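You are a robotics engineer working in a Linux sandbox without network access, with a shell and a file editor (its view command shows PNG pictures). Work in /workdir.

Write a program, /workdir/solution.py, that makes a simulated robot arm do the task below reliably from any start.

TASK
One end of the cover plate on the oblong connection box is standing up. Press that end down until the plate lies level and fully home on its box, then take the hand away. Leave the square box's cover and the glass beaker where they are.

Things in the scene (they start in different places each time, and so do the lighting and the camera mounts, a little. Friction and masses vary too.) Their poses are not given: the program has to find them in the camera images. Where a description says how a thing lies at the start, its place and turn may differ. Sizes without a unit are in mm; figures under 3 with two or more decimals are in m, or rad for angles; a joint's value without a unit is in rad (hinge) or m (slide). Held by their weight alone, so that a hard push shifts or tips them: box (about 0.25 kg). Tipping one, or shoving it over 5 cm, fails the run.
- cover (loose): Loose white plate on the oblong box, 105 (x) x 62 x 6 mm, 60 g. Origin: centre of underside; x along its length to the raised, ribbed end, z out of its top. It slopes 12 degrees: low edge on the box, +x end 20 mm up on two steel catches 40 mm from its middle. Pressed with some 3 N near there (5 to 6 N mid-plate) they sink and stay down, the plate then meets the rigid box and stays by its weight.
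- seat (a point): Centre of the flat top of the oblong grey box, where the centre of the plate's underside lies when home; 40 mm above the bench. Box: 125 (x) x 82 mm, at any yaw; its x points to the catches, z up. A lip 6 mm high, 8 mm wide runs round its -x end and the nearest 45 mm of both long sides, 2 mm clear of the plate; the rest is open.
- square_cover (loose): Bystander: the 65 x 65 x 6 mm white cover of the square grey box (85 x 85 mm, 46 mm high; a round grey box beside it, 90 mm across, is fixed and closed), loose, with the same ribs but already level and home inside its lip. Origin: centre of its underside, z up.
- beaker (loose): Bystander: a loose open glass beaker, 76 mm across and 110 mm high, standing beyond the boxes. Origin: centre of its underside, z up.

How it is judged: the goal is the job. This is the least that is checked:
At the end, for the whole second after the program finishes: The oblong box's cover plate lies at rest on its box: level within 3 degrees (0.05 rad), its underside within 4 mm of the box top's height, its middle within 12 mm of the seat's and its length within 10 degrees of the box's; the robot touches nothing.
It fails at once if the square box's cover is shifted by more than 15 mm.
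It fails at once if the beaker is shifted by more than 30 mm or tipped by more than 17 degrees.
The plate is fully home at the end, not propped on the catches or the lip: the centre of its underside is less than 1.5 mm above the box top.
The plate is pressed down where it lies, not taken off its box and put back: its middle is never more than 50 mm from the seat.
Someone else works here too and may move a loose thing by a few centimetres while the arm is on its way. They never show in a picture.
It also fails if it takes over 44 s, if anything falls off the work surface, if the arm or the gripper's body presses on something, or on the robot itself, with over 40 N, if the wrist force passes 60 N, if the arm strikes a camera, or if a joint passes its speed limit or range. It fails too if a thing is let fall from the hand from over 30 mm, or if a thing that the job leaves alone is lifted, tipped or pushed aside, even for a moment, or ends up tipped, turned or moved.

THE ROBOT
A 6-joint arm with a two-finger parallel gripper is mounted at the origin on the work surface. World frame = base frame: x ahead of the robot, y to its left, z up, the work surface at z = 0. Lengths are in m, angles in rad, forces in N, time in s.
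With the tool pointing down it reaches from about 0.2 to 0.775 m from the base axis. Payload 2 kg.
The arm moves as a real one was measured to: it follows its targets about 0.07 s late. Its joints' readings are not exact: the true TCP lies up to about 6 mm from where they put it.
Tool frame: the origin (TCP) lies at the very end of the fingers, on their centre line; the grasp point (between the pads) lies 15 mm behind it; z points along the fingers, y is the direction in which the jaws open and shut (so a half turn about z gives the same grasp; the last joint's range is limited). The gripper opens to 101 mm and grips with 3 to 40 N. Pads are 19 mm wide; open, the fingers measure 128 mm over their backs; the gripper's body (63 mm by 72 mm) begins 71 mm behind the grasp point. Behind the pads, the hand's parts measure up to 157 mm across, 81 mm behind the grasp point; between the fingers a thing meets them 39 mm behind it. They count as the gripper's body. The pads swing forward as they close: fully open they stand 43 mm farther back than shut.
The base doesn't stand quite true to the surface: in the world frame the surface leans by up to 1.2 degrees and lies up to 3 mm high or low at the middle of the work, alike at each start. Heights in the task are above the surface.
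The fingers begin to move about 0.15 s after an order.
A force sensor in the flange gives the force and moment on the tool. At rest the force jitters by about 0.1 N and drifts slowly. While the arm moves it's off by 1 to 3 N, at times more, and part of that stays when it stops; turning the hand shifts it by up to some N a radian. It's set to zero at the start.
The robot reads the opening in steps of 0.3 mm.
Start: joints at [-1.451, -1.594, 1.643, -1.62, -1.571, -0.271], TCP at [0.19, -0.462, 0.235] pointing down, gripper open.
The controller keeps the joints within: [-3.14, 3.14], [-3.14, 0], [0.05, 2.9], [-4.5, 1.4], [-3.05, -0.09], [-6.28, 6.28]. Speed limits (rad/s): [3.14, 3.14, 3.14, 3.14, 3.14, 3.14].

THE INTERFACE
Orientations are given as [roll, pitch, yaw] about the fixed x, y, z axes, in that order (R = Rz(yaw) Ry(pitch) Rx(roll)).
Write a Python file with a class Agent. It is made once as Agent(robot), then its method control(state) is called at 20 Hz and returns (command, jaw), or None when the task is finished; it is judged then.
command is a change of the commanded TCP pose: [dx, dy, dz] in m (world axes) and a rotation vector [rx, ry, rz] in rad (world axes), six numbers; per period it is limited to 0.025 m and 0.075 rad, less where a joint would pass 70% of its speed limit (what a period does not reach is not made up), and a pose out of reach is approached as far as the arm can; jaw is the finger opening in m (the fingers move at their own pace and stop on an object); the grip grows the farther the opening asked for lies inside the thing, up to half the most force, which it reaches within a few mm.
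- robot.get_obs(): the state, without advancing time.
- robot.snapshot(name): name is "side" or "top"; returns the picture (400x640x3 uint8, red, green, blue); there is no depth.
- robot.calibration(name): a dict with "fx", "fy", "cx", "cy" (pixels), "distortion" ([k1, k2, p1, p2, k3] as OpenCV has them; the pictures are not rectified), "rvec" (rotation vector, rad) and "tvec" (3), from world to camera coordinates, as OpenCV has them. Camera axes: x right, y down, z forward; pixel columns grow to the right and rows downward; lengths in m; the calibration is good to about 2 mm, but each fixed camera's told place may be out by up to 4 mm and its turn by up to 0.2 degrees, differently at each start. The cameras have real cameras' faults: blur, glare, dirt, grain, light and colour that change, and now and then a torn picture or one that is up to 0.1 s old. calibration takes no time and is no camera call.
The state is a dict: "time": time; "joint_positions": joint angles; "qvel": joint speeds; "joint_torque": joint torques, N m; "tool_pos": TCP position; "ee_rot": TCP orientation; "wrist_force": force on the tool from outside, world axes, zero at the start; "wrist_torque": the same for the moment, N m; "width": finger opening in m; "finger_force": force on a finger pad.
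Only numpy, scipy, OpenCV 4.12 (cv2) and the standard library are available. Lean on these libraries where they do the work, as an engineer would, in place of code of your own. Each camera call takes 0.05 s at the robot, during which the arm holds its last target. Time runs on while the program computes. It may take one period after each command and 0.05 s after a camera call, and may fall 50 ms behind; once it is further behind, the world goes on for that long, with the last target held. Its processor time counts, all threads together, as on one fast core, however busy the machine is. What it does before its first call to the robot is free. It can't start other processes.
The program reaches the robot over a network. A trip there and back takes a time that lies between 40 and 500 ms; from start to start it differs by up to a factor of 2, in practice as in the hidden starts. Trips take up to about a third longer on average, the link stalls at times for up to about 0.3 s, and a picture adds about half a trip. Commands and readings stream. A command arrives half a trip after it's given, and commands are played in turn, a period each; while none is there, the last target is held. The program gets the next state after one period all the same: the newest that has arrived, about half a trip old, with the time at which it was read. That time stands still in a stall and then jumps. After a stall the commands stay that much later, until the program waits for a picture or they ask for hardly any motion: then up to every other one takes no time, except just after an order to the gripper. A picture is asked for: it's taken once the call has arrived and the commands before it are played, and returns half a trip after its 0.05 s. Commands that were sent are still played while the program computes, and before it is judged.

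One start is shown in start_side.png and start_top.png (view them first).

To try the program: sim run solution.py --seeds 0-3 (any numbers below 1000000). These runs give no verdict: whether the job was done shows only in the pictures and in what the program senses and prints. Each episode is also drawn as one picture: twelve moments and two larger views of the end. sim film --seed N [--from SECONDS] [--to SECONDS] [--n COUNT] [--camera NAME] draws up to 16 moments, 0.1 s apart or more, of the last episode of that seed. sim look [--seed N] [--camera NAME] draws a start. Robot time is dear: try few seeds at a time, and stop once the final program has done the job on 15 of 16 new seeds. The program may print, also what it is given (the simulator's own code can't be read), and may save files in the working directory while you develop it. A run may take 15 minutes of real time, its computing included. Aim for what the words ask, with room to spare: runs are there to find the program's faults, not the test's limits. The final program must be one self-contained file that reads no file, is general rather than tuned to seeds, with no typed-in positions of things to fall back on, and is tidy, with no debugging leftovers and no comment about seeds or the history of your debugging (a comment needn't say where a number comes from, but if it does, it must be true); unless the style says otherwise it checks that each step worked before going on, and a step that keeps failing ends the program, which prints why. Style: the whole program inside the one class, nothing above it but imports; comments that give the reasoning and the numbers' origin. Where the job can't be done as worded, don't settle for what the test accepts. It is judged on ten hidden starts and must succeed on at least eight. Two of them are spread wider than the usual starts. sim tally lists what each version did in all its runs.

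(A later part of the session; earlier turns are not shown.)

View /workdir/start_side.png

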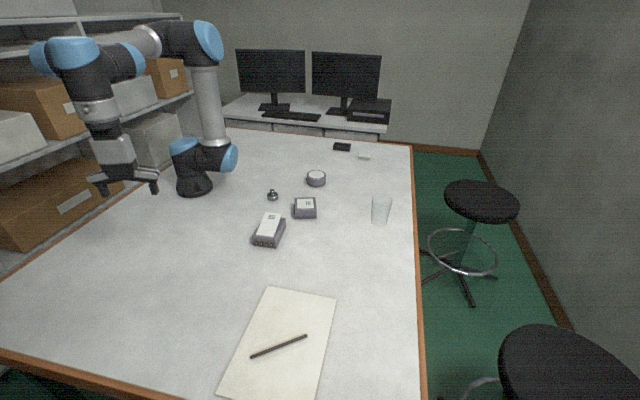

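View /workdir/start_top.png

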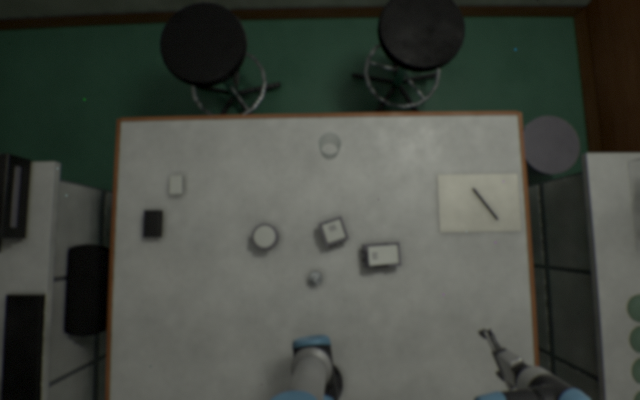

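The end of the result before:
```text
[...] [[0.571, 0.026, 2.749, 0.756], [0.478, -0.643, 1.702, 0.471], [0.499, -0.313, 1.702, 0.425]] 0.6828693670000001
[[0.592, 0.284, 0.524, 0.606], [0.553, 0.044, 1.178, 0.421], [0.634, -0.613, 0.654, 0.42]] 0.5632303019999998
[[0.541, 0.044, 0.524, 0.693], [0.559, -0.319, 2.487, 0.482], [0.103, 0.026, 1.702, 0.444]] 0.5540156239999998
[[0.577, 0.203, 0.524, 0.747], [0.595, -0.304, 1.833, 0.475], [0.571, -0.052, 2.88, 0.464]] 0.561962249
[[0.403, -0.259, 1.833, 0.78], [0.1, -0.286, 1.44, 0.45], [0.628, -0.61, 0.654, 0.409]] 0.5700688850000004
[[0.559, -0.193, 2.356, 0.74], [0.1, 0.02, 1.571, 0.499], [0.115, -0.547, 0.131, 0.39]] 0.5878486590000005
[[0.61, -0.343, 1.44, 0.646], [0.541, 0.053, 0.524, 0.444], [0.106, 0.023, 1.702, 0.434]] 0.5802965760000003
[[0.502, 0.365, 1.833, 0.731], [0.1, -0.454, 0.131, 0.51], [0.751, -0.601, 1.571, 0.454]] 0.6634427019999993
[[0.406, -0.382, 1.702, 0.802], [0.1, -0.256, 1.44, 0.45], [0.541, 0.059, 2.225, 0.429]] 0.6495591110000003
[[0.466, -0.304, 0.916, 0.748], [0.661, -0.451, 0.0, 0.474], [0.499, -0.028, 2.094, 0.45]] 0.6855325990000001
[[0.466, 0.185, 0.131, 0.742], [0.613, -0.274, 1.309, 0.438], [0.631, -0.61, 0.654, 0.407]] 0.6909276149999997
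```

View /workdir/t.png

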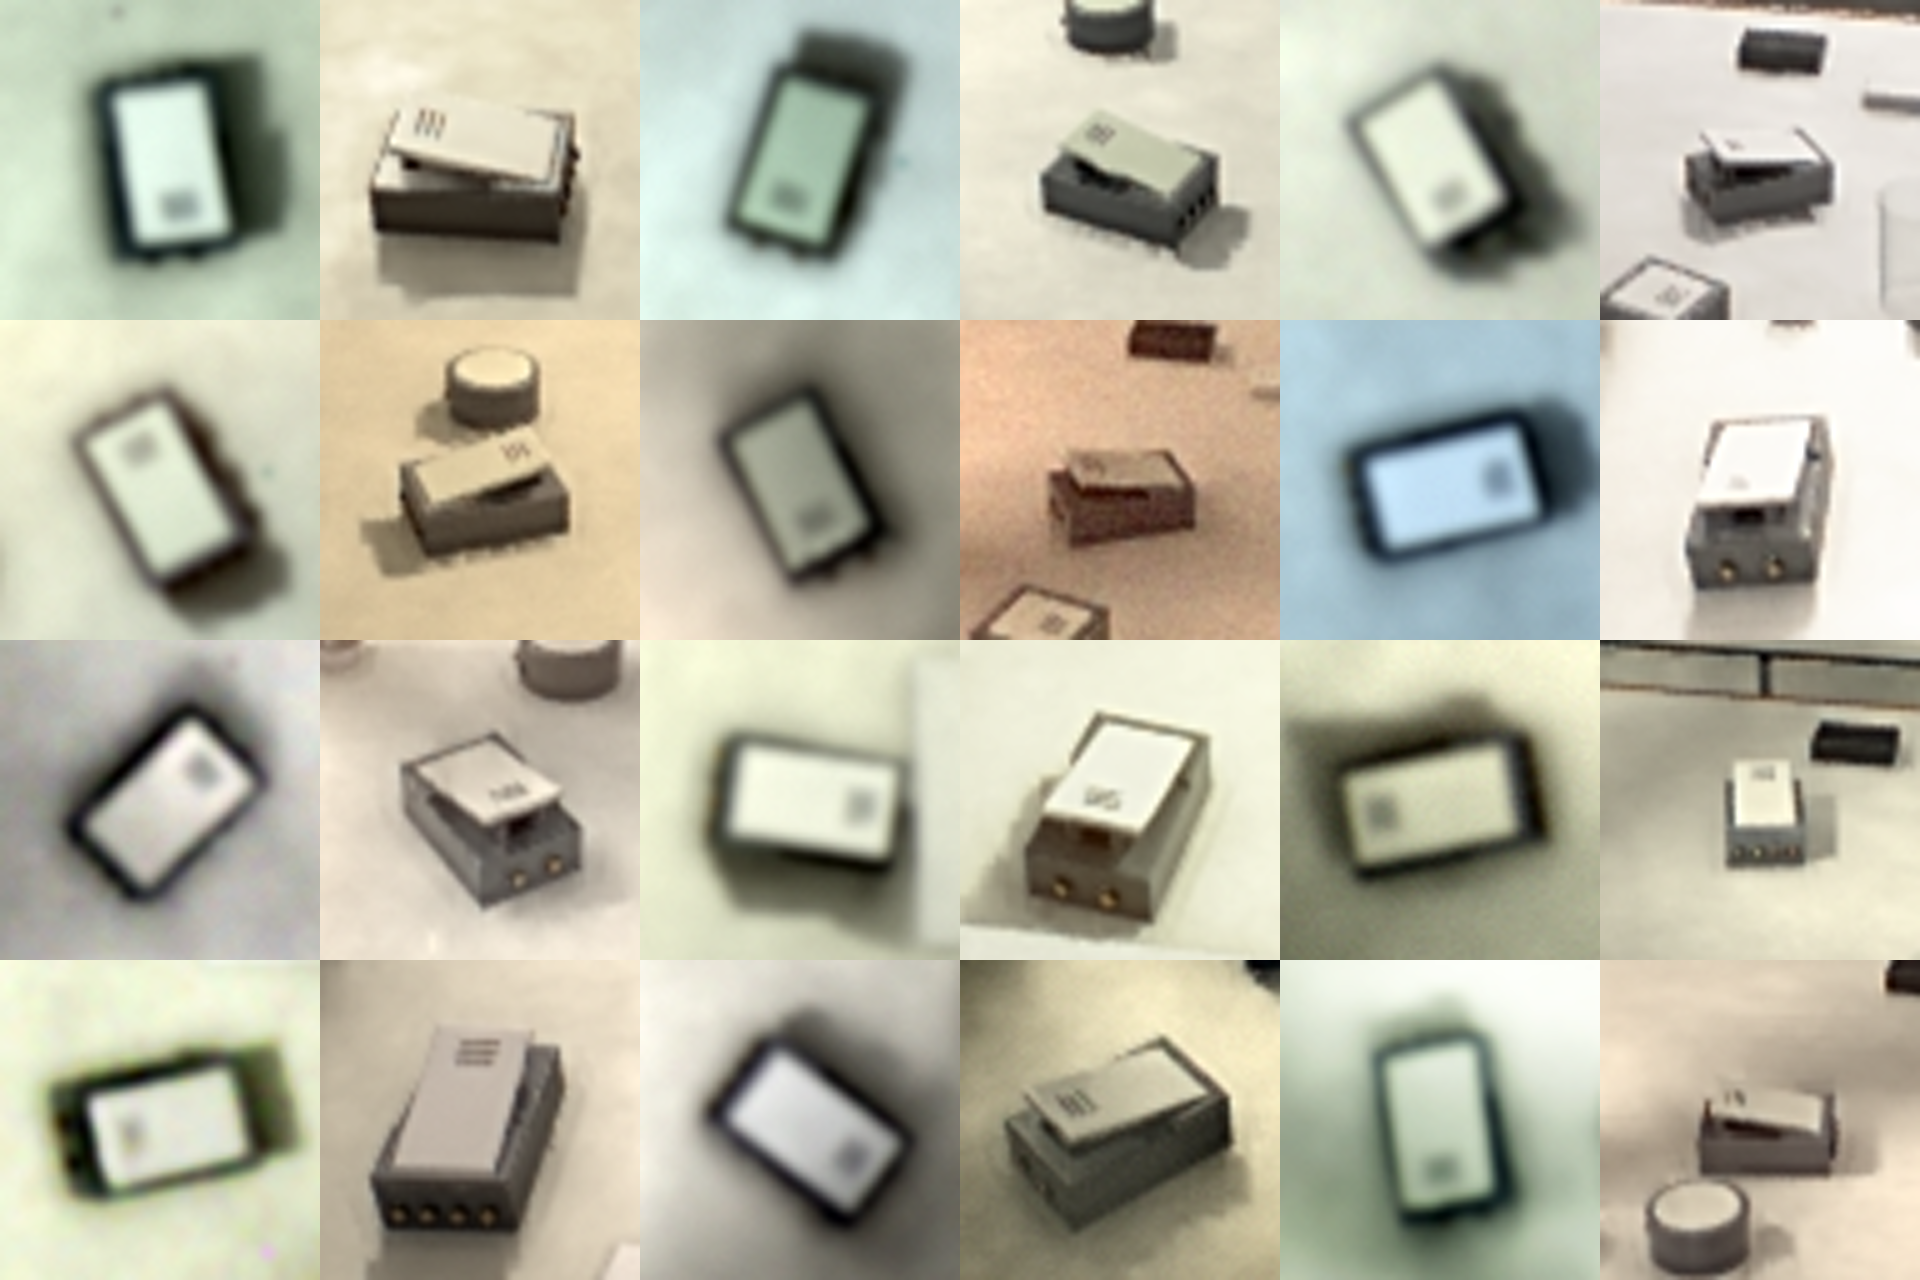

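```bash
cd /workdir; cat > vis.py <<'E'
import cv2
import numpy as np
from scipy.optimize import least_squares
from scipy.spatial.transform import Rotation


class Vision:
    BOX = np.array([0.125, 0.082, 0.040])
    PLATE = np.array([0.105, 0.062, 0.006])
    SLOPE = np.radians(12)
    BLUR = {"top": 1.5, "side": 0.5}

    def project(self, points, camera):
        c = self.cal[camera]
        matrix = np.array([[c["fx"], 0, c["cx"]], [0, c["fy"], c["cy"]], [0, 0, 1]])
        points = np.asarray(points, float)
        pixels = cv2.projectPoints(points.reshape(-1, 3), np.asarray(c["rvec"], float), np.asarray(c["tvec"], float),
                                   matrix, np.asarray(c["distortion"], float))[0]
        return pixels.reshape(points.shape[:-1] + (2,))

    def eye(self, camera):
        c = self.cal[camera]
        return -Rotation.from_rotvec(c["rvec"]).inv().apply(c["tvec"])

    def candidates(self, image):
        step = 0.004
        x, y = np.meshgrid(np.arange(0.05, 0.87, step), np.arange(-0.75, 0.75, step), indexing="ij")
        pixels = self.project(np.dstack([x, y, np.full_like(x, 0.055)]), "top").astype(np.float32)
        plan = cv2.remap(np.log(image + 8), pixels, None, cv2.INTER_LINEAR, borderMode=cv2.BORDER_REPLICATE)
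        a, b = np.mgrid[-21:22, -21:22] * step
        yaws = np.arange(0, np.pi, np.pi / 20)
        scores = []
        for yaw in yaws:
            outside = np.maximum(abs(a * np.cos(yaw) + b * np.sin(yaw)) - self.PLATE[0] / 2,
                                 abs(b * np.cos(yaw) - a * np.sin(yaw)) - self.PLATE[1] / 2)
            rim = np.exp(-((outside - 0.005) / 0.007) ** 2).astype(np.float32)
            mask = (outside < 0.016).astype(np.float32)
            mask /= mask.sum()
            template = (rim * mask).sum() - rim
            template *= mask / np.sqrt((template ** 2 * mask).sum())
            variance = cv2.filter2D(plan ** 2, -1, mask) - cv2.filter2D(plan, -1, mask) ** 2
            scores.append(cv2.filter2D(plan, -1, template) / np.sqrt(abs(variance) + 0.02 ** 2))
        best, which = np.max(scores, 0), np.argmax(scores, 0)
        best[abs(np.hypot(x, y) - 0.5) > 0.32] = -1
        found = []
        for _ in range(3):
            i = np.unravel_index(best.argmax(), best.shape)
            found.append((np.array([x[i], y[i], yaws[which[i]]]), best[i]))
            best[np.hypot(x - x[i], y - y[i]) < 0.06] = -1
        return found

    @staticmethod
    def faces(low, high, rotation, origin, eye, first_label):
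        seen = rotation.T @ (eye - origin)
        result = []
        for axis in range(3):
            if low[axis] <= seen[axis] <= high[axis]:
                continue
            u, v = (axis + 1) % 3, (axis + 2) % 3
            quad = np.empty((4, 3))
            quad[:, axis] = high[axis] if seen[axis] > high[axis] else low[axis]
            quad[:, u] = low[u], high[u], high[u], low[u]
            quad[:, v] = low[v], low[v], high[v], high[v]
            result.append((first_label + axis, quad @ rotation.T + origin))
        return result

    def render(self, pose, camera, grid):
        x, y, yaw, slope = pose
        eye = self.eye(camera)
        turn = Rotation.from_euler("z", yaw).as_matrix()
        tilt = turn @ Rotation.from_euler("y", -slope).as_matrix()
        seat = np.array([x, y, self.BOX[2]])
        hinge = seat - turn[:, 0] * self.PLATE[0] / 2
        (l, w, h), (pl, pw, pt) = self.BOX / [2, 2, 1], self.PLATE / [1, 2, 1]
        seen = turn.T @ (eye - seat)
        lips = [((-l, -w, 0), (-l + 0.008, w, 0.006), seen[0] < -l),
                ((-l, -w, 0), (-l + 0.045, -w + 0.008, 0.006), seen[1] < -w),
                ((-l, w - 0.008, 0), (-l + 0.045, w, 0.006), seen[1] > w)]
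        solids = [self.faces((-l, -w, -h), (l, w, 0), turn, seat, eye, 0),
                  self.faces((-pl / 2, -pw, 0), (pl / 2, pw, 0), turn, seat, eye, 6)[-1:]]
        solids += [self.faces(lo, hi, turn, seat, eye, 0) for lo, hi, near in lips if not near]
        solids.append(self.faces((0, -pw, 0), (pl, pw, pt), tilt, hinge, eye, 3))
        solids.append(self.faces((pl / 2 + 0.022, -0.012, pt), (pl / 2 + 0.040, 0.012, pt), tilt, hinge, eye, 4)[-1:])
        solids += [self.faces(lo, hi, turn, seat, eye, 0) for lo, hi, near in lips if near]
        quads = self.project([quad for solid in solids for _, quad in solid], camera)
        edges = np.roll(quads, -1, 1) - quads
        normals = edges[..., ::-1] * [-1, 1] / (np.linalg.norm(edges, axis=2, keepdims=True) + 1e-9)
        normals *= np.sign(np.sum(normals * (quads.mean(1, keepdims=True) - quads), 2, keepdims=True))
        lines = np.dstack([normals, 0.5 - np.sum(normals * quads, 2)]).astype(np.float32)
        inside = np.clip(lines @ grid.reshape(3, -1), 0, 1)
        cover = iter(np.maximum(inside[:, :2] + inside[:, 2:] - 1, 0).prod(1))
        layers = np.zeros((9, inside.shape[2]), np.float32)
        for solid in solids:
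            parts = [(label, next(cover)) for label, _ in solid]
            layers *= 1 - np.minimum(sum(part for _, part in parts), 1)
            for label, part in parts:
                layers[label] += part
        return cv2.GaussianBlur(layers.T.reshape(grid.shape[1:] + (9,)), (0, 0), self.BLUR[camera])

    def window(self, pose, image, camera):
        corners = [[pose[0] + a * np.cos(pose[2]) - b * np.sin(pose[2]), pose[1] + a * np.sin(pose[2]) + b * np.cos(pose[2]), z]
                   for a in (-0.0625, 0.0625) for b in (-0.041, 0.041) for z in (0, 0.06)]
        pixels = self.project(corners, camera)
        u0, v0 = np.maximum(pixels.min(0).astype(int) - 5, 0)
        u1, v1 = np.minimum(pixels.max(0).astype(int) + 6, image.shape[::-1])
        v, u = np.mgrid[v0:v1, u0:u1]
        grid = np.array([u, v, np.ones_like(u)], np.float32)
        mask = np.zeros(u.shape, np.uint8)
        cv2.fillConvexPoly(mask, cv2.convexHull(np.round(pixels - [u0, v0]).astype(np.int32)), 1)
        mask = cv2.dilate(mask, np.ones((7, 7), np.uint8)) > 0
        values = image[v0:v1, u0:u1][mask]
        return grid, mask, (values - values.mean()) / (values.std() + 1e-6)

    def misfit(self, pose, camera, grid, mask, values):
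        layers = self.render(pose, camera, grid)[mask].astype(float)
        bench = 1 - layers.sum(1, keepdims=True)
        u, v = (grid[:2, mask] - grid[:2, mask].mean(1, keepdims=True)) / 20
        basis = np.hstack([layers, bench * np.c_[np.ones_like(u), u, v, u * u, u * v, v * v], layers[:, 5:6] * np.c_[u, v]])
        shades = np.linalg.solve(basis.T @ basis + 1e-2 * np.eye(basis.shape[1]), basis.T @ values)
        self.dbg = basis @ shades, shades
        return basis @ shades - values

    def fit(self, pose, image, camera, free=3):
        window = self.window(pose, image, camera)
        unit = np.array([0.004, 0.004, 0.08, 0.05])
        def moved(change):
            return pose + np.pad(change - 10, (0, 4 - free)) * unit
        result = least_squares(lambda change: self.misfit(moved(change), camera, *window), np.full(free, 10.0),
                               diff_step=0.005, loss="soft_l1", f_scale=0.3, xtol=1e-3, ftol=1e-3, max_nfev=12)
        return moved(result.x), np.mean(result.fun ** 2)
E
cat > tv.py <<'E'
import numpy as np,cv2,pickle,glob,time,sys
from vis import Vision
cv2.setNumThreads(1);np.set_printoptions(precision=4,suppress=True,linewidth=200)
T=[]
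for f in sorted(glob.glob('data/g*.pkl')):
    d=pickle.load(open(f,'rb'));V=Vision();V.cal=d['cal'];t=time.process_time()
    im={n:d['img'][n][0].mean(2).astype('f4') for n in V.cal}
    c=V.candidates(im['top']);print(f,[round(float(s),2) for _,s in c],time.process_time()-t)
    R=[]
    for k in(0,1):
      for fl in(0,np.pi):
        p,e=V.fit(np.r_[c[k][0]+[0,0,fl],V.SLOPE],im['top'],'top');sh=V.dbg[1]
        q,g=V.fit(p,im['side'],'side');q,g=V.fit(q,im['side'],'side',4)
        print('  ',k,p[:3],'%.3f rib %.2f'%(e,sh[5]-sh[6]),(q-p)[:3],'%.1f %.3f'%(np.degrees(q[3]),g));R.append((e+g,p,q))
    print('   ',time.process_time()-t)
    _,p,q=min(R,key=lambda r:r[0]);r=[]
    for n,ps in(('top',p),('side',q)):
        gr,m,v=V.window(ps,im[n],n);V.misfit(ps,n,gr,m,v)
        for a in(v,V.dbg[0]):
            o=np.zeros(m.shape);o[m]=a*55+140;r.append(cv2.resize(np.clip(o,0,255).astype('u1'),(200,200),interpolation=cv2.INTER_CUBIC))
    T.append(np.hstack(r))
cv2.imwrite('t.png',np.vstack([np.hstack(T[i:i+2]) for i in range(0,12,2)]))
E
OMP_NUM_THREADS=1 python3 tv.py
```

View /workdir/t.png

```text
data/g00.pkl [0.75, 0.51, 0.49] 0.400198316
   0 [ 0.5462 -0.2709  0.1465] 0.066 rib -0.21 [-0.0066  0.0025 -0.0096] 4.4 0.163
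   0 [ 0.545  -0.2705  3.2405] 0.039 rib 1.35 [-0.0053  0.0024  0.0139] 12.6 0.075
   1 [0.6238 0.0856 0.2536] 0.235 rib 1.12 [-0.007  -0.0048 -0.0319] 13.2 0.408
   1 [0.6119 0.0813 3.4602] 0.243 rib -1.19 [-0.0006  0.0012 -0.0536] 1.9 0.425
    1.0389232549999998
data/g01.pkl [0.74, 0.41, 0.41] 0.32364741900000027
   0 [0.5698 0.0265 2.8177] 0.058 rib 1.22 [ 0.0067 -0.011   0.0107] 12.1 0.065
   0 [0.5724 0.0249 5.9501] 0.077 rib 0.12 [ 0.0041 -0.0085  0.0229] 3.7 0.142
   1 [ 0.5821 -0.5312  0.6167] 0.410 rib -0.14 [-0.0146  0.0016  0.1775] 13.1 0.293
   1 [ 0.5824 -0.5313  3.7918] 0.417 rib 0.23 [-0.0117  0.0024  0.0343] 9.0 0.291
    1.2353412540000002
data/g02.pkl [0.57, 0.41, 0.4] 0.35890956800000007
   0 [0.5924 0.2872 0.4961] 0.114 rib -0.13 [-0.0023 -0.0186 -0.0038] 2.4 0.122
   0 [0.5894 0.2832 3.7279] 0.046 rib 1.05 [-0.0003 -0.0068 -0.0252] 13.1 0.079
   1 [ 0.5847 -0.5423  0.5795] 0.346 rib 0.00 [ 0.0097 -0.007   0.0499] 24.1 0.168
   1 [ 0.5842 -0.5427  3.7547] 0.352 rib 0.06 [ 0.0183 -0.0008 -0.0096] 13.5 0.118
    1.4159272020000002
data/g03.pkl [0.65, 0.45, 0.43] 0.32622580099999965
   0 [0.5389 0.0441 0.5248] 0.089 rib 1.15 [ 0.0031 -0.0039 -0.0325] 12.9 0.182
   0 [0.5395 0.0454 3.6634] 0.116 rib -0.03 [ 0.002  -0.005  -0.0413] 9.0 0.337
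   1 [ 0.556  -0.3142  2.3774] 0.255 rib -0.44 [ 0.0074 -0.0076 -0.0043] -1.6 0.241
   1 [ 0.5689 -0.3264  5.5916] 0.250 rib 0.85 [-0.0063 -0.0008 -0.131 ] 18.7 0.198
    1.1226988649999994
data/g04.pkl [0.71, 0.47, 0.44] 0.3333678090000003
   0 [0.5778 0.2021 0.5143] 0.069 rib -0.15 [-0.0014 -0.0002 -0.0164] -3.4 0.095
   0 [0.5758 0.2018 3.6544] 0.022 rib 1.21 [-0.0008 -0.0018  0.0024] 11.7 0.042
   1 [ 0.5901 -0.2975  1.6143] 0.309 rib -1.06 [ 0.0117 -0.0176  0.255 ] 1.5 0.222
   1 [ 0.5895 -0.3004  4.7054] 0.410 rib 2.96 [ 0.0117 -0.011   0.2087] 19.5 0.206
    1.0470236110000002
data/g05.pkl [0.74, 0.48, 0.39] 0.32838557400000035
   0 [ 0.4021 -0.2609  1.7708] 0.070 rib -0.10 [0.     0.     0.0453] 0.1 0.172
   0 [ 0.4022 -0.2594  4.9231] 0.045 rib 1.47 [-0.0005 -0.0011  0.0237] 12.0 0.071
   1 [ 0.052  -0.3003  1.7152] 0.059 rib -0.62 [ 0.0003  0.0005 -0.0081] 5.1 0.145
   1 [ 0.0523 -0.3035  4.7785] 0.054 rib 0.17 [ 0.0016 -0.0081 -0.1588] 21.3 0.147
    1.1782730910000012
data/g06.pkl [0.76, 0.4, 0.36] 0.37844166400000034
   0 [ 0.5598 -0.1969  2.349 ] 0.062 rib 0.34 [ 0.0019  0.0071 -0.0239] -1.0 0.261
   0 [ 0.559  -0.1965  5.5039] 0.030 rib 1.19 [ 0.0033  0.0057 -0.0109] 13.4 0.058
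   1 [ 0.1168 -0.6849  0.8599] 0.147 rib 0.42 [-0.0008  0.0074 -0.1405] 11.0 0.430
   1 [ 0.1148 -0.683   3.9633] 0.138 rib -0.49 [-0.0002  0.0057 -0.0593] 16.3 0.391
    1.3788426670000007
data/g07.pkl [0.62, 0.42, 0.39] 0.3639912809999988
   0 [ 0.6133 -0.3488  1.4699] 0.056 rib -0.16 [-0.0058  0.0093 -0.0446] 0.1 0.185
   0 [ 0.6119 -0.346   4.574 ] 0.042 rib 1.22 [-0.004   0.0051 -0.0101] 12.7 0.055
   1 [0.5454 0.0571 0.6198] 0.207 rib 1.16 [-0.0008  0.0021 -0.0163] 5.0 0.359
   1 [0.5419 0.054  3.7711] 0.240 rib -0.64 [-0.0275 -0.0171 -0.0323] 10.4 0.243
    1.1460278119999998
data/g08.pkl [0.69, 0.43, 0.43] 0.35080482700000104
   0 [0.5006 0.3691 1.8143] 0.023 rib 1.60 [ 0.0009 -0.0117  0.0113] 12.3 0.093
   0 [0.4999 0.3708 4.9485] 0.052 rib 0.08 [ 0.001  -0.0103  0.0189] 12.4 0.155
   1 [0.0598 0.2893 0.3468] 0.081 rib 0.48 [ 0.0244 -0.0371 -0.1337] 16.3 0.349
   1 [0.0841 0.2686 3.27  ] 0.052 rib -0.23 [-0.009  -0.0095 -0.7492] 28.5 0.134
    1.0135690700000008
data/g09.pkl [0.78, 0.41, 0.41] 0.3326687469999996
   0 [ 0.4042 -0.3806  1.7476] 0.060 rib 0.95 [-0.0075  0.0015  0.0024] 13.5 0.036
   0 [ 0.4039 -0.3804  4.9098] 0.099 rib -0.12 [-0.0078  0.0015 -0.0085] 3.8 0.124
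   1 [0.5626 0.064  0.7511] 0.252 rib 0.96 [-0.0082  0.0097  0.1183] 38.7 0.316
   1 [0.5601 0.0628 3.8732] 0.249 rib -0.20 [-0.0063  0.0122  0.0493] 15.8 0.416
    1.0433457050000001
data/g10.pkl [0.72, 0.47, 0.41] 0.3416657960000009
   0 [ 0.4633 -0.3086  0.9473] 0.049 rib -0.22 [-0.0039  0.0101  0.0105] 1.0 0.130
   0 [ 0.4639 -0.3068  4.0647] 0.038 rib 1.64 [-0.004   0.0073  0.0147] 12.4 0.053
   1 [ 0.6624 -0.4501  0.0128] 0.194 rib 0.30 [ 0.0011 -0.0117 -0.0317] 23.9 0.104
   1 [ 0.6583 -0.4521  3.1587] 0.240 rib 0.39 [-0.0009 -0.0017 -0.0949] 23.5 0.101
    1.3708949510000004
data/g11.pkl [0.71, 0.41, 0.41] 0.3858211210000011
   0 [0.4651 0.185  0.2083] 0.080 rib -0.49 [ 0.0016  0.0029 -0.0266] -0.2 0.166
   0 [0.4648 0.1845 3.3574] 0.039 rib 1.72 [ 0.002   0.0042 -0.005 ] 12.5 0.089
   1 [ 0.6141 -0.2676  1.2362] 0.357 rib -0.46 [ 0.0018 -0.0022 -0.0232] 22.8 0.178
   1 [ 0.6128 -0.275   4.2588] 0.390 rib 2.31 [ 0.0052 -0.0011  0.1348] 12.2 0.129
    0.8612078160000003
```

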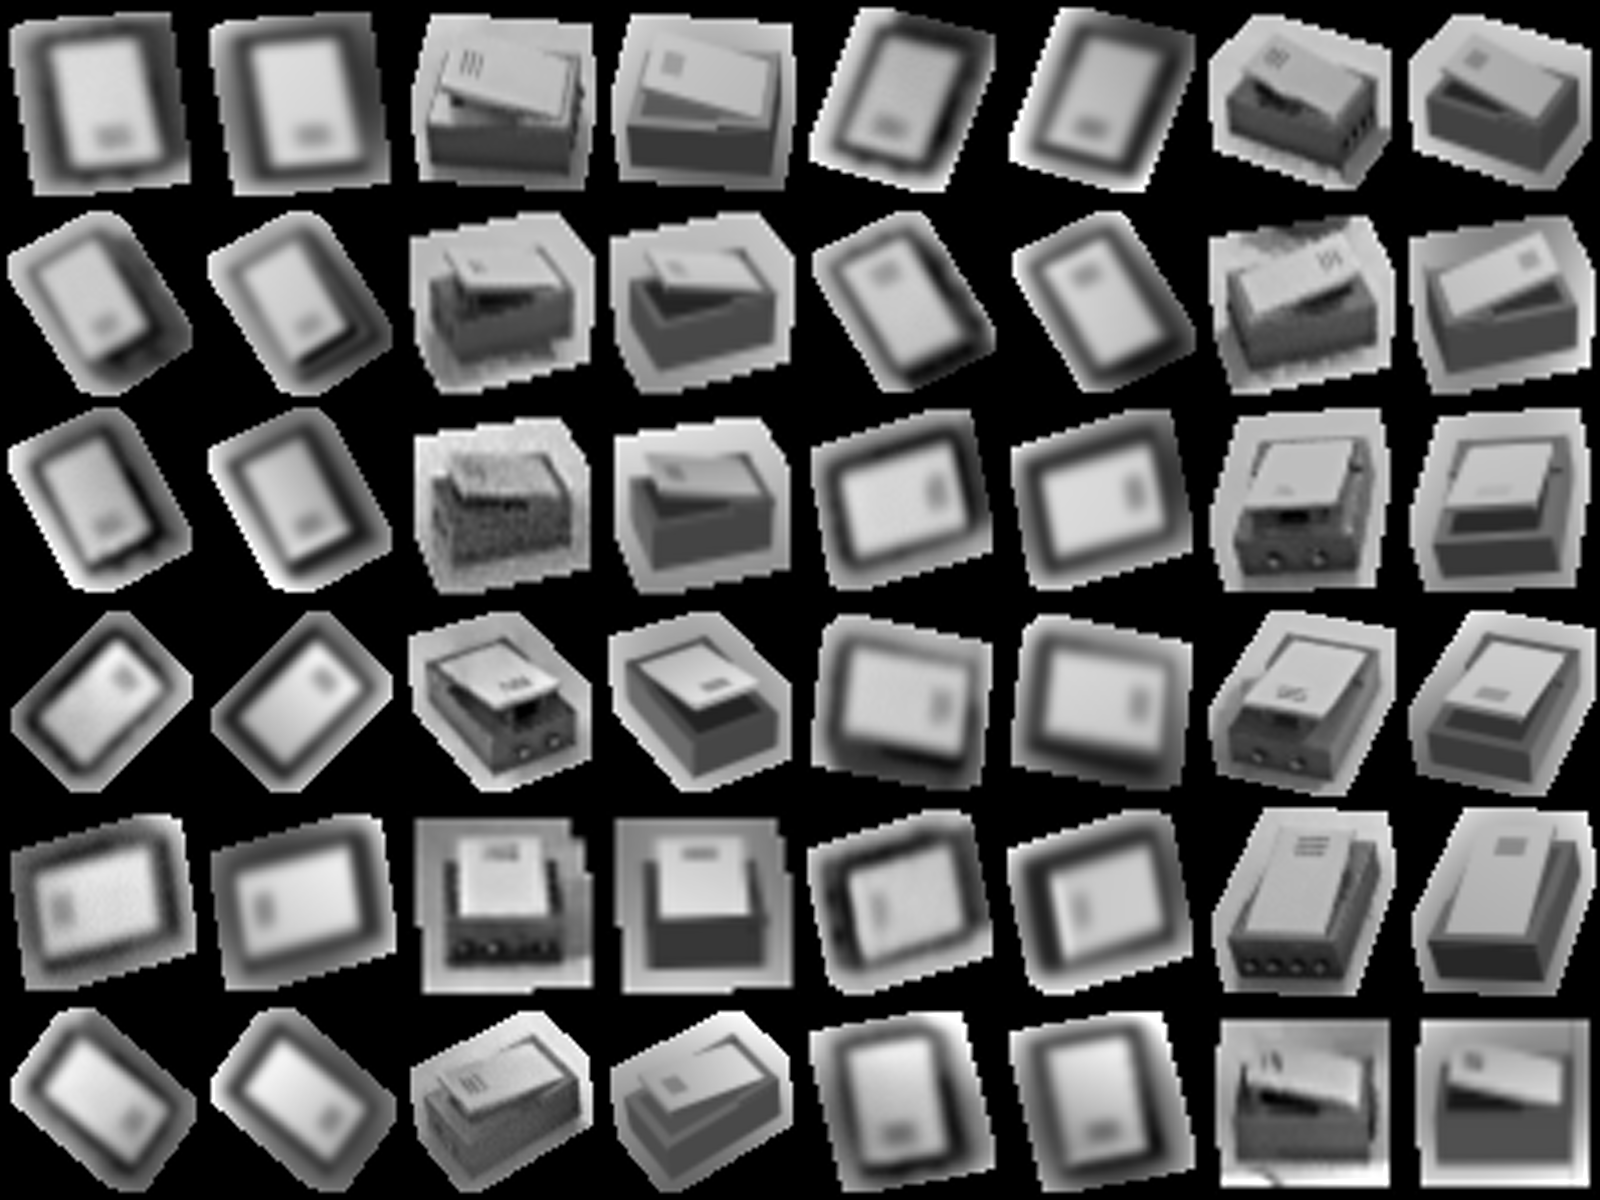

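```bash
cd /workdir; cat > exp_tail.py <<'E'

    def __init__(self, robot):
        cv2.setNumThreads(1)
        self.robot = robot
        self.cal = {n: robot.calibration(n) for n in ("top", "side")}
        self.script = self.run()
        self.log=[];self.pics=[]

    def control(self, state):
        self.state = state
        c = next(self.script, None)
        if c is None:
            import pickle,os
            pickle.dump(dict(log=self.log,pics=self.pics,cal=self.cal),open('data/e%02d.pkl'%len(os.listdir('data')),'wb'))
            return None
        self.log.append(np.r_[state['time'],self.pos,state['tool_pos'],state['wrist_force'],state['wrist_torque'],state['width']])
        return c, 0.0

    def picture(self, n):
        im=self.robot.snapshot(n);self.pics.append((n,self.state['time'],im))
        return im.mean(2, dtype=np.float32)

    def step(self, pos, yaw):
        c=np.r_[pos-self.pos,0,0,yaw-self.yaw];self.pos=pos;self.yaw=yaw
        return c
    def move(self,pos,yaw,speed=.35):
        p,y=self.pos,self.yaw
        n=int(max(np.linalg.norm(pos-p)/speed,abs(yaw-y)/1.2,.4)*1.5/.05)
        for s in np.arange(1,n+1)/n:
            s=s*s*(3-2*s);yield self.step(p+s*(pos-p),y+s*(yaw-y))
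    def wait(self,n):
        for _ in range(n): yield np.zeros(6)
    def run(self):
        self.pos=home=np.array(self.state['tool_pos']);self.yaw=y0=self.state['ee_rot'][2]
        yield np.zeros(6)
        top,side=self.picture('top'),self.picture('side')
        c=self.candidates(top)[0][0];R=[]
        for fl in(0,np.pi):
            p,e=self.fit(np.r_[c+[0,0,fl],self.SLOPE],top,'top');q,g=self.fit(p,side,'side');R.append((e+g,p,q))
        _,p,q=min(R,key=lambda r:r[0]);print(p,q)
        ax=np.array([np.cos(p[2]),np.sin(p[2]),0]);spot=np.r_[p[:2],.064]+ax*.023
        yaw=y0+(p[2]-y0+np.pi/2)%np.pi-np.pi/2
        yield from self.move(np.r_[spot[:2],.2],yaw)
        yield from self.move(spot+[0,0,.055],yaw)
        yield from self.wait(8)
        print(self.state['time'],self.fit(q,self.picture('side'),'side',4));self.picture('top')
        yield from self.move(spot+[0,0,.015],yaw)
        yield from self.wait(10)
        f0=self.state['wrist_force'][2]
        while self.state['wrist_force'][2]-f0<9 and self.pos[2]>.03:
            v=.006 if self.pos[2]>.054 else .002
            yield self.step(self.pos+(np.array([0,0,-1])+.15*ax)*v*.05,yaw)
        yield from self.wait(10)
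        self.picture('side')
        yield from self.move(self.pos+[0,0,.07],yaw,.1)
        yield from self.wait(8)
        print(self.state['time'],self.fit(q*[1,1,1,.5],self.picture('side'),'side',4))
        yield from self.move(np.r_[spot[:2],.2],yaw)
        yield from self.move(home,y0)
        yield from self.wait(8)
        print(self.state['time'],self.fit(q*[1,1,1,.5],self.picture('side'),'side',4));self.picture('top')
E
(sed 's/class Vision/class Agent/' vis.py; cat exp_tail.py) > exp.py; sim run exp.py --seeds 0-1; ls data pics
python3 - <<'E'
import pickle,glob,numpy as np
np.set_printoptions(precision=2,suppress=True,linewidth=200)
for f in sorted(glob.glob('data/e*')):
    L=np.array(pickle.load(open(f,'rb'))['log']);print(f)
    L[:,1:7]*=1000
    k=np.where(L[:,3]<85)[0]
    for i in k:
        if i%5==0 or L[i,9]>6: print(L[i,[0,3,6,7,8,9,10,11,13]])
E
```

```text
seed 0: ran (21.47 s, 0.28 s of it while the program computed)
  peaks (forces smoothed over 0.04 s; joint_speed as a share of its limit): {'wrist_N': 16.33, 'joint_speed': 0.23}
  printed:
    [ 0.54503755 -0.27053027  3.24030105  0.20943951] [ 0.53985537 -0.2680103   3.25360119  0.20943951]
    3.475 (array([ 0.53970643, -0.268082  ,  3.25466162,  0.22016824]), np.float64(0.08031024138963609))
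    16.4 (array([ 0.5397361 , -0.26806352,  3.25621907,  0.02602328]), np.float64(0.03545109730874676))
    19.425 (array([ 0.53975836, -0.26809391,  3.25603312,  0.02667442]), np.float64(0.03206700666822359))
seed 1: ran (25.32 s, 0.24 s of it while the program computed)
  peaks (forces smoothed over 0.04 s; joint_speed as a share of its limit): {'wrist_N': 18.58, 'joint_speed': 0.27}
  printed:
    [0.56982709 0.02633862 2.81703072 0.20943951] [0.57655334 0.01590004 2.82939032 0.20943951]
    4.5667 (array([0.57656338, 0.01516623, 2.82622026, 0.2165367 ]), np.float64(0.059445878461531786))
    19.1 (array([0.57658122, 0.01515519, 2.8260266 , 0.01943669]), np.float64(0.05704545904805389))
    23.125 (array([0.57649278, 0.01575603, 2.82948963, 0.02062551]), np.float64(0.05585900288192282))
seed 0 drawn, picture: /workdir/pics/film_14_0.png
seed 1 drawn, picture: /workdir/pics/film_14_1.png
2 run
data:
e12.pkl
e13.pkl
g00.pkl
g01.pkl
g02.pkl
g03.pkl
g04.pkl
g05.pkl
g06.pkl
g07.pkl
g08.pkl
g09.pkl
g10.pkl
g11.pkl

pics:
film_14_0.png
film_14_1.png
look_1.png
look_2.png
look_3.png
data/e12.pkl
[ 4.73 79.   94.4  -9.78 -4.89  0.4  -0.17  0.36 -0.  ]
[  4.98  79.    79.06 -10.22  -4.5   -0.72  -0.16   0.37  -0.  ]
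[  5.23  78.7   79.   -10.48  -4.72  -0.    -0.17   0.35  -0.  ]
[  5.48  77.2   78.96 -10.45  -4.64  -0.11  -0.18   0.35  -0.  ]
[ 5.73 75.7  77.52 -9.92 -5.01  0.34 -0.18  0.36 -0.  ]
[  5.98  74.2   76.02 -10.04  -4.59   0.12  -0.16   0.34  -0.  ]
[ 6.22 72.7  74.57 -9.91 -4.78 -0.45 -0.16  0.35 -0.  ]
[ 6.46 71.2  73.18 -9.79 -4.45 -0.12 -0.16  0.34 -0.  ]
[ 6.73 69.7  71.59 -9.78 -4.22  0.11 -0.15  0.35 -0.  ]
[  6.98  68.2   70.08 -10.47  -3.96   0.17  -0.14   0.37  -0.  ]
[  7.23  66.7   68.59 -10.04  -3.69   0.01  -0.14   0.35  -0.  ]
[ 7.47 65.2  67.12 -9.6  -4.59 -0.35 -0.17  0.34 -0.  ]
[ 7.73 63.7  65.57 -9.35 -3.84 -0.21 -0.13  0.33 -0.  ]
[ 7.97 62.2  64.18 -9.47 -4.35 -0.1  -0.16  0.33 -0.  ]
[ 8.23 60.7  62.73 -9.81 -3.85  3.28 -0.01  0.45  0.  ]
[ 8.47 59.2  61.39 -9.66 -4.17  3.44 -0.01  0.28  0.  ]
[ 8.73 57.7  59.85 -8.81 -3.99  3.17 -0.01  0.1   0.  ]
[ 8.98 56.2  58.39 -9.28 -4.45  3.34 -0.04  0.05  0.  ]
[ 9.23 54.7  56.88 -9.49 -4.53  3.09 -0.07  0.06  0.  ]
[ 9.45 53.6  55.58 -9.25 -4.44  2.98 -0.11  0.06  0.  ]
[ 9.73 53.1  54.03 -9.18 -5.04  2.65 -0.15  0.08  0.  ]
[ 9.97 52.6  53.49 -9.46 -5.32  3.23 -0.16  0.1   0.  ]
[10.23 52.1  52.98 -9.3  -5.08  3.15 -0.14  0.12  0.  ]
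[10.48 51.6  52.51 -8.95 -4.8   3.13 -0.13  0.09  0.  ]
[10.72 51.1  52.02 -9.14 -4.98  3.27 -0.14  0.08  0.  ]
[10.98 50.6  51.52 -8.96 -4.62  3.15 -0.15  0.08  0.  ]
[11.22 50.1  51.05 -9.56 -4.56  2.4  -0.14  0.1   0.  ]
[11.48 49.6  50.52 -9.55 -4.61  2.38 -0.14  0.09  0.  ]
[11.73 49.1  50.01 -9.02 -4.61  2.63 -0.13  0.07  0.  ]
[11.97 48.6  49.54 -8.75 -4.79  2.38 -0.14  0.05  0.  ]
[12.22 48.1  49.05 -8.96 -4.44  2.4  -0.14  0.02  0.  ]
[12.46 47.6  48.57 -9.37 -4.23  2.49 -0.14  0.07  0.  ]
[12.72 47.1  48.03 -8.87 -4.08  2.69 -0.14  0.05  0.  ]
[12.98 46.6  47.53 -8.75 -4.38  2.89 -0.14  0.05  0.  ]
[13.23 46.1  47.03 -8.57 -4.37  2.8  -0.13  0.04  0.  ]
[13.48 45.6  46.55 -9.52 -4.27  2.88 -0.14  0.07  0.  ]
[13.72 45.1  46.05 -9.42 -4.69  2.78 -0.17  0.05  0.  ]
[13.97 44.6  45.58 -9.93 -4.18  4.88 -0.1   0.16  0.  ]
[ 14.03  44.5   45.54 -10.46  -3.34   6.26   0.11   0.39   0.  ]
[ 14.08  44.4   45.52 -10.91  -3.05   7.61   0.24   0.54   0.  ]
[ 14.13  44.3   45.51 -11.31  -2.6    8.86   0.36   0.72   0.  ]
[ 14.18  44.3   45.5  -11.82  -2.26  10.4    0.52   0.88   0.  ]
[ 14.22  44.3   45.48 -12.17  -1.82  11.26   0.57   0.96   0.  ]
[ 14.28  44.3   45.46 -12.84  -1.56  12.82   0.71   1.12   0.  ]
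[ 14.33  44.3   45.45 -13.18  -1.24  14.16   0.82   1.28   0.  ]
[ 14.37  44.3   45.44 -13.57  -1.    15.07   0.91   1.37   0.  ]
[ 14.43  44.3   45.42 -13.8   -0.83  16.09   1.     1.49   0.  ]
[ 14.47  44.3   45.42 -13.7   -0.93  16.     0.99   1.47   0.  ]
[ 14.53  44.3   45.42 -13.51  -0.92  15.97   0.97   1.45   0.  ]
[ 14.57  44.3   45.42 -13.66  -0.94  15.96   0.97   1.44   0.  ]
[ 14.63  44.3   45.42 -13.75  -1.11  15.78   0.97   1.45   0.  ]
[ 14.68  44.76  45.43 -13.79  -0.83  15.75   0.98   1.46   0.  ]
[ 15.07  46.08  45.42 -13.76  -0.84  15.69   0.98   1.46   0.  ]
[ 15.11  48.18  45.43 -13.57  -0.86  15.59   0.98   1.45   0.  ]
[ 15.16  50.95  45.43 -13.7   -0.89  15.71   0.97   1.47   0.  ]
[ 15.2   54.32  45.42 -13.86  -1.07  15.8    0.97   1.46   0.  ]
[ 15.27  58.18  45.51 -10.82  -2.9    7.95   0.36   0.52   0.  ]
[ 15.32  62.45  45.81 -10.22  -4.83  -0.1   -0.17   0.35   0.  ]
data/e13.pkl
[  6.03  79.   100.09   3.03   4.49   0.35  -0.01  -0.03  -0.  ]
[ 6.28 79.   80.36  2.08  5.   -0.23  0.02  0.01 -0.  ]
[ 6.52 78.7  78.97  1.92  5.    0.22  0.02 -0.01 -0.  ]
[ 6.78 77.2  78.98  2.19  5.15  0.3   0.01 -0.01 -0.  ]
[ 7.02 75.7  77.92  2.96  5.04  0.55  0.01 -0.   -0.  ]
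[ 7.26 74.2  76.46  2.38  4.61  0.32  0.01  0.01 -0.  ]
[ 7.53 72.7  74.87  1.83  4.73  0.59  0.01 -0.02 -0.  ]
[ 7.75 71.2  73.52  2.74  4.35  1.11 -0.01 -0.02 -0.  ]
[ 8.03 69.7  71.85  2.99  4.6   0.88  0.02 -0.01 -0.  ]
[ 8.27 68.2  70.42  2.62  4.82  0.75 -0.   -0.02 -0.  ]
[ 8.5  66.7  69.    2.82  4.74  1.01 -0.01 -0.02 -0.  ]
[ 8.78 65.2  67.4   2.45  4.97  0.56  0.   -0.02 -0.  ]
[ 9.02 63.7  65.96  2.37  4.75  0.42  0.   -0.01 -0.  ]
[ 9.27 62.2  64.46  2.67  4.94  0.61 -0.   -0.01 -0.  ]
[ 9.51 60.7  63.02  2.64  4.71  0.67  0.   -0.02 -0.  ]
[ 9.78 59.2  61.6   2.2   4.93  3.61 -0.02 -0.01  0.  ]
[10.03 57.7  60.15  2.58  4.42  2.82 -0.09 -0.14  0.  ]
[10.28 56.2  58.68  3.69  3.84  2.7  -0.14 -0.29  0.  ]
[10.53 54.7  57.18  3.8   4.43  3.11 -0.16 -0.33  0.  ]
[10.78 53.6  55.69  3.86  4.28  2.83 -0.15 -0.31  0.  ]
[10.99 53.1  54.38  4.4   4.44  2.71 -0.14 -0.27  0.  ]
[11.28 52.6  53.6   3.92  4.47  2.45 -0.13 -0.26  0.  ]
[11.53 52.1  53.1   4.26  4.19  2.49 -0.12 -0.27  0.  ]
[11.76 51.6  52.62  4.26  4.28  2.36 -0.11 -0.27  0.  ]
[12.01 51.1  52.12  4.17  3.71  2.42 -0.13 -0.25  0.  ]
[12.28 50.6  51.6   3.93  3.91  2.53 -0.11 -0.25  0.  ]
[12.52 50.1  51.1   3.56  4.11  3.27 -0.13 -0.25  0.  ]
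[12.78 49.6  50.59  3.34  4.36  3.25 -0.13 -0.25  0.  ]
[13.03 49.1  50.1   3.37  4.26  3.36 -0.13 -0.26  0.  ]
[13.28 48.6  49.59  3.44  4.3   3.19 -0.13 -0.28  0.  ]
[13.53 48.1  49.1   3.8   4.46  3.24 -0.13 -0.28  0.  ]
[13.77 47.6  48.61  3.9   4.62  2.95 -0.11 -0.27  0.  ]
[14.03 47.1  48.08  3.86  4.52  2.6  -0.12 -0.26  0.  ]
[14.28 46.6  47.6   3.64  4.92  2.86 -0.13 -0.27  0.  ]
[14.52 46.1  47.09  3.23  4.87  2.61 -0.12 -0.25  0.  ]
[14.77 45.6  46.62  3.56  4.91  2.65 -0.1  -0.26  0.  ]
[15.03 45.1  46.09  3.45  4.54  2.67 -0.12 -0.26  0.  ]
[15.28 44.6  45.6   3.02  4.81  2.42 -0.12 -0.21  0.  ]
[15.53 44.1  45.08  3.3   4.54  2.52 -0.11 -0.23  0.  ]
[15.76 43.6  44.63  3.03  4.67  2.29 -0.09 -0.2   0.  ]
[16.02 43.1  44.11  2.71  4.42  2.59 -0.11 -0.21  0.  ]
[16.27 42.6  43.61  2.48  4.49  2.73 -0.12 -0.24  0.  ]
[16.52 42.1  43.13  2.34  4.24  3.86 -0.14 -0.17  0.  ]
[16.61 41.9  43.07  0.98  4.54  6.98 -0.08  0.28  0.  ]
[16.67 41.8  43.07  0.25  4.61  8.7  -0.07  0.54  0.  ]
[16.72 41.8  43.03 -0.39  4.83 10.32 -0.05  0.75  0.  ]
[16.77 41.8  43.02 -1.12  4.64 11.79 -0.02  0.96  0.  ]
[16.82 41.8  42.99 -1.9   4.68 13.44 -0.02  1.2   0.  ]
[16.87 41.8  42.98 -2.15  4.86 14.73 -0.01  1.36  0.  ]
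[16.92 41.8  42.95 -2.71  4.93 16.16  0.04  1.53  0.  ]
[16.96 41.8  42.94 -3.06  4.95 17.19  0.05  1.64  0.  ]
[17.02 41.8  42.93 -3.85  5.03 18.66  0.07  1.81  0.  ]
[17.07 41.8  42.93 -3.51  4.86 18.3   0.05  1.76  0.  ]
[17.12 41.8  42.93 -3.58  5.18 18.43  0.05  1.75  0.  ]
[17.18 41.8  42.94 -3.51  5.07 18.14  0.04  1.74  0.  ]
[17.21 42.26 42.93 -3.61  5.19 18.38  0.05  1.75  0.  ]
[17.71 43.58 42.92 -3.57  5.03 18.21  0.05  1.74  0.  ]
[17.75 45.68 42.93 -3.3   4.89 18.46  0.06  1.75  0.  ]
[17.81 48.45 42.93 -3.49  5.05 18.43  0.05  1.76  0.  ]
[17.86 51.82 42.92 -3.47  5.16 18.26  0.06  1.74  0.  ]
[17.91 55.68 42.94 -3.29  5.06 18.13  0.05  1.71  0.  ]
[17.94 59.95 42.98 -1.38  4.8  13.55 -0.03  1.03  0.  ]
[18.21 84.25 50.65  2.66  4.27 -0.75  0.   -0.   -0.  ]
```

View /workdir/pics/film_14_0.png

```bash
cd /workdir; cat > pv.py <<'E'
import pickle,glob,numpy as np,cv2
from vis import Vision
rows=[]
for f,p in(('data/e12.pkl',(.545,-.27)),('data/e13.pkl',(.57,.026))):
    d=pickle.load(open(f,'rb'));V=Vision();V.cal=d['cal'];r=[]
    for n,t,im in d['pics'][1:]:
        u,v=V.project([[*p,.06]],n)[0].astype(int)
        r.append(cv2.resize(im[v-40:v+40,u-35:u+35],None,fx=4,fy=4,interpolation=cv2.INTER_CUBIC))
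    rows.append(np.hstack(r))
cv2.imwrite('t.png',np.vstack(rows)[...,::-1])
E
python3 pv.py
```

View /workdir/t.png

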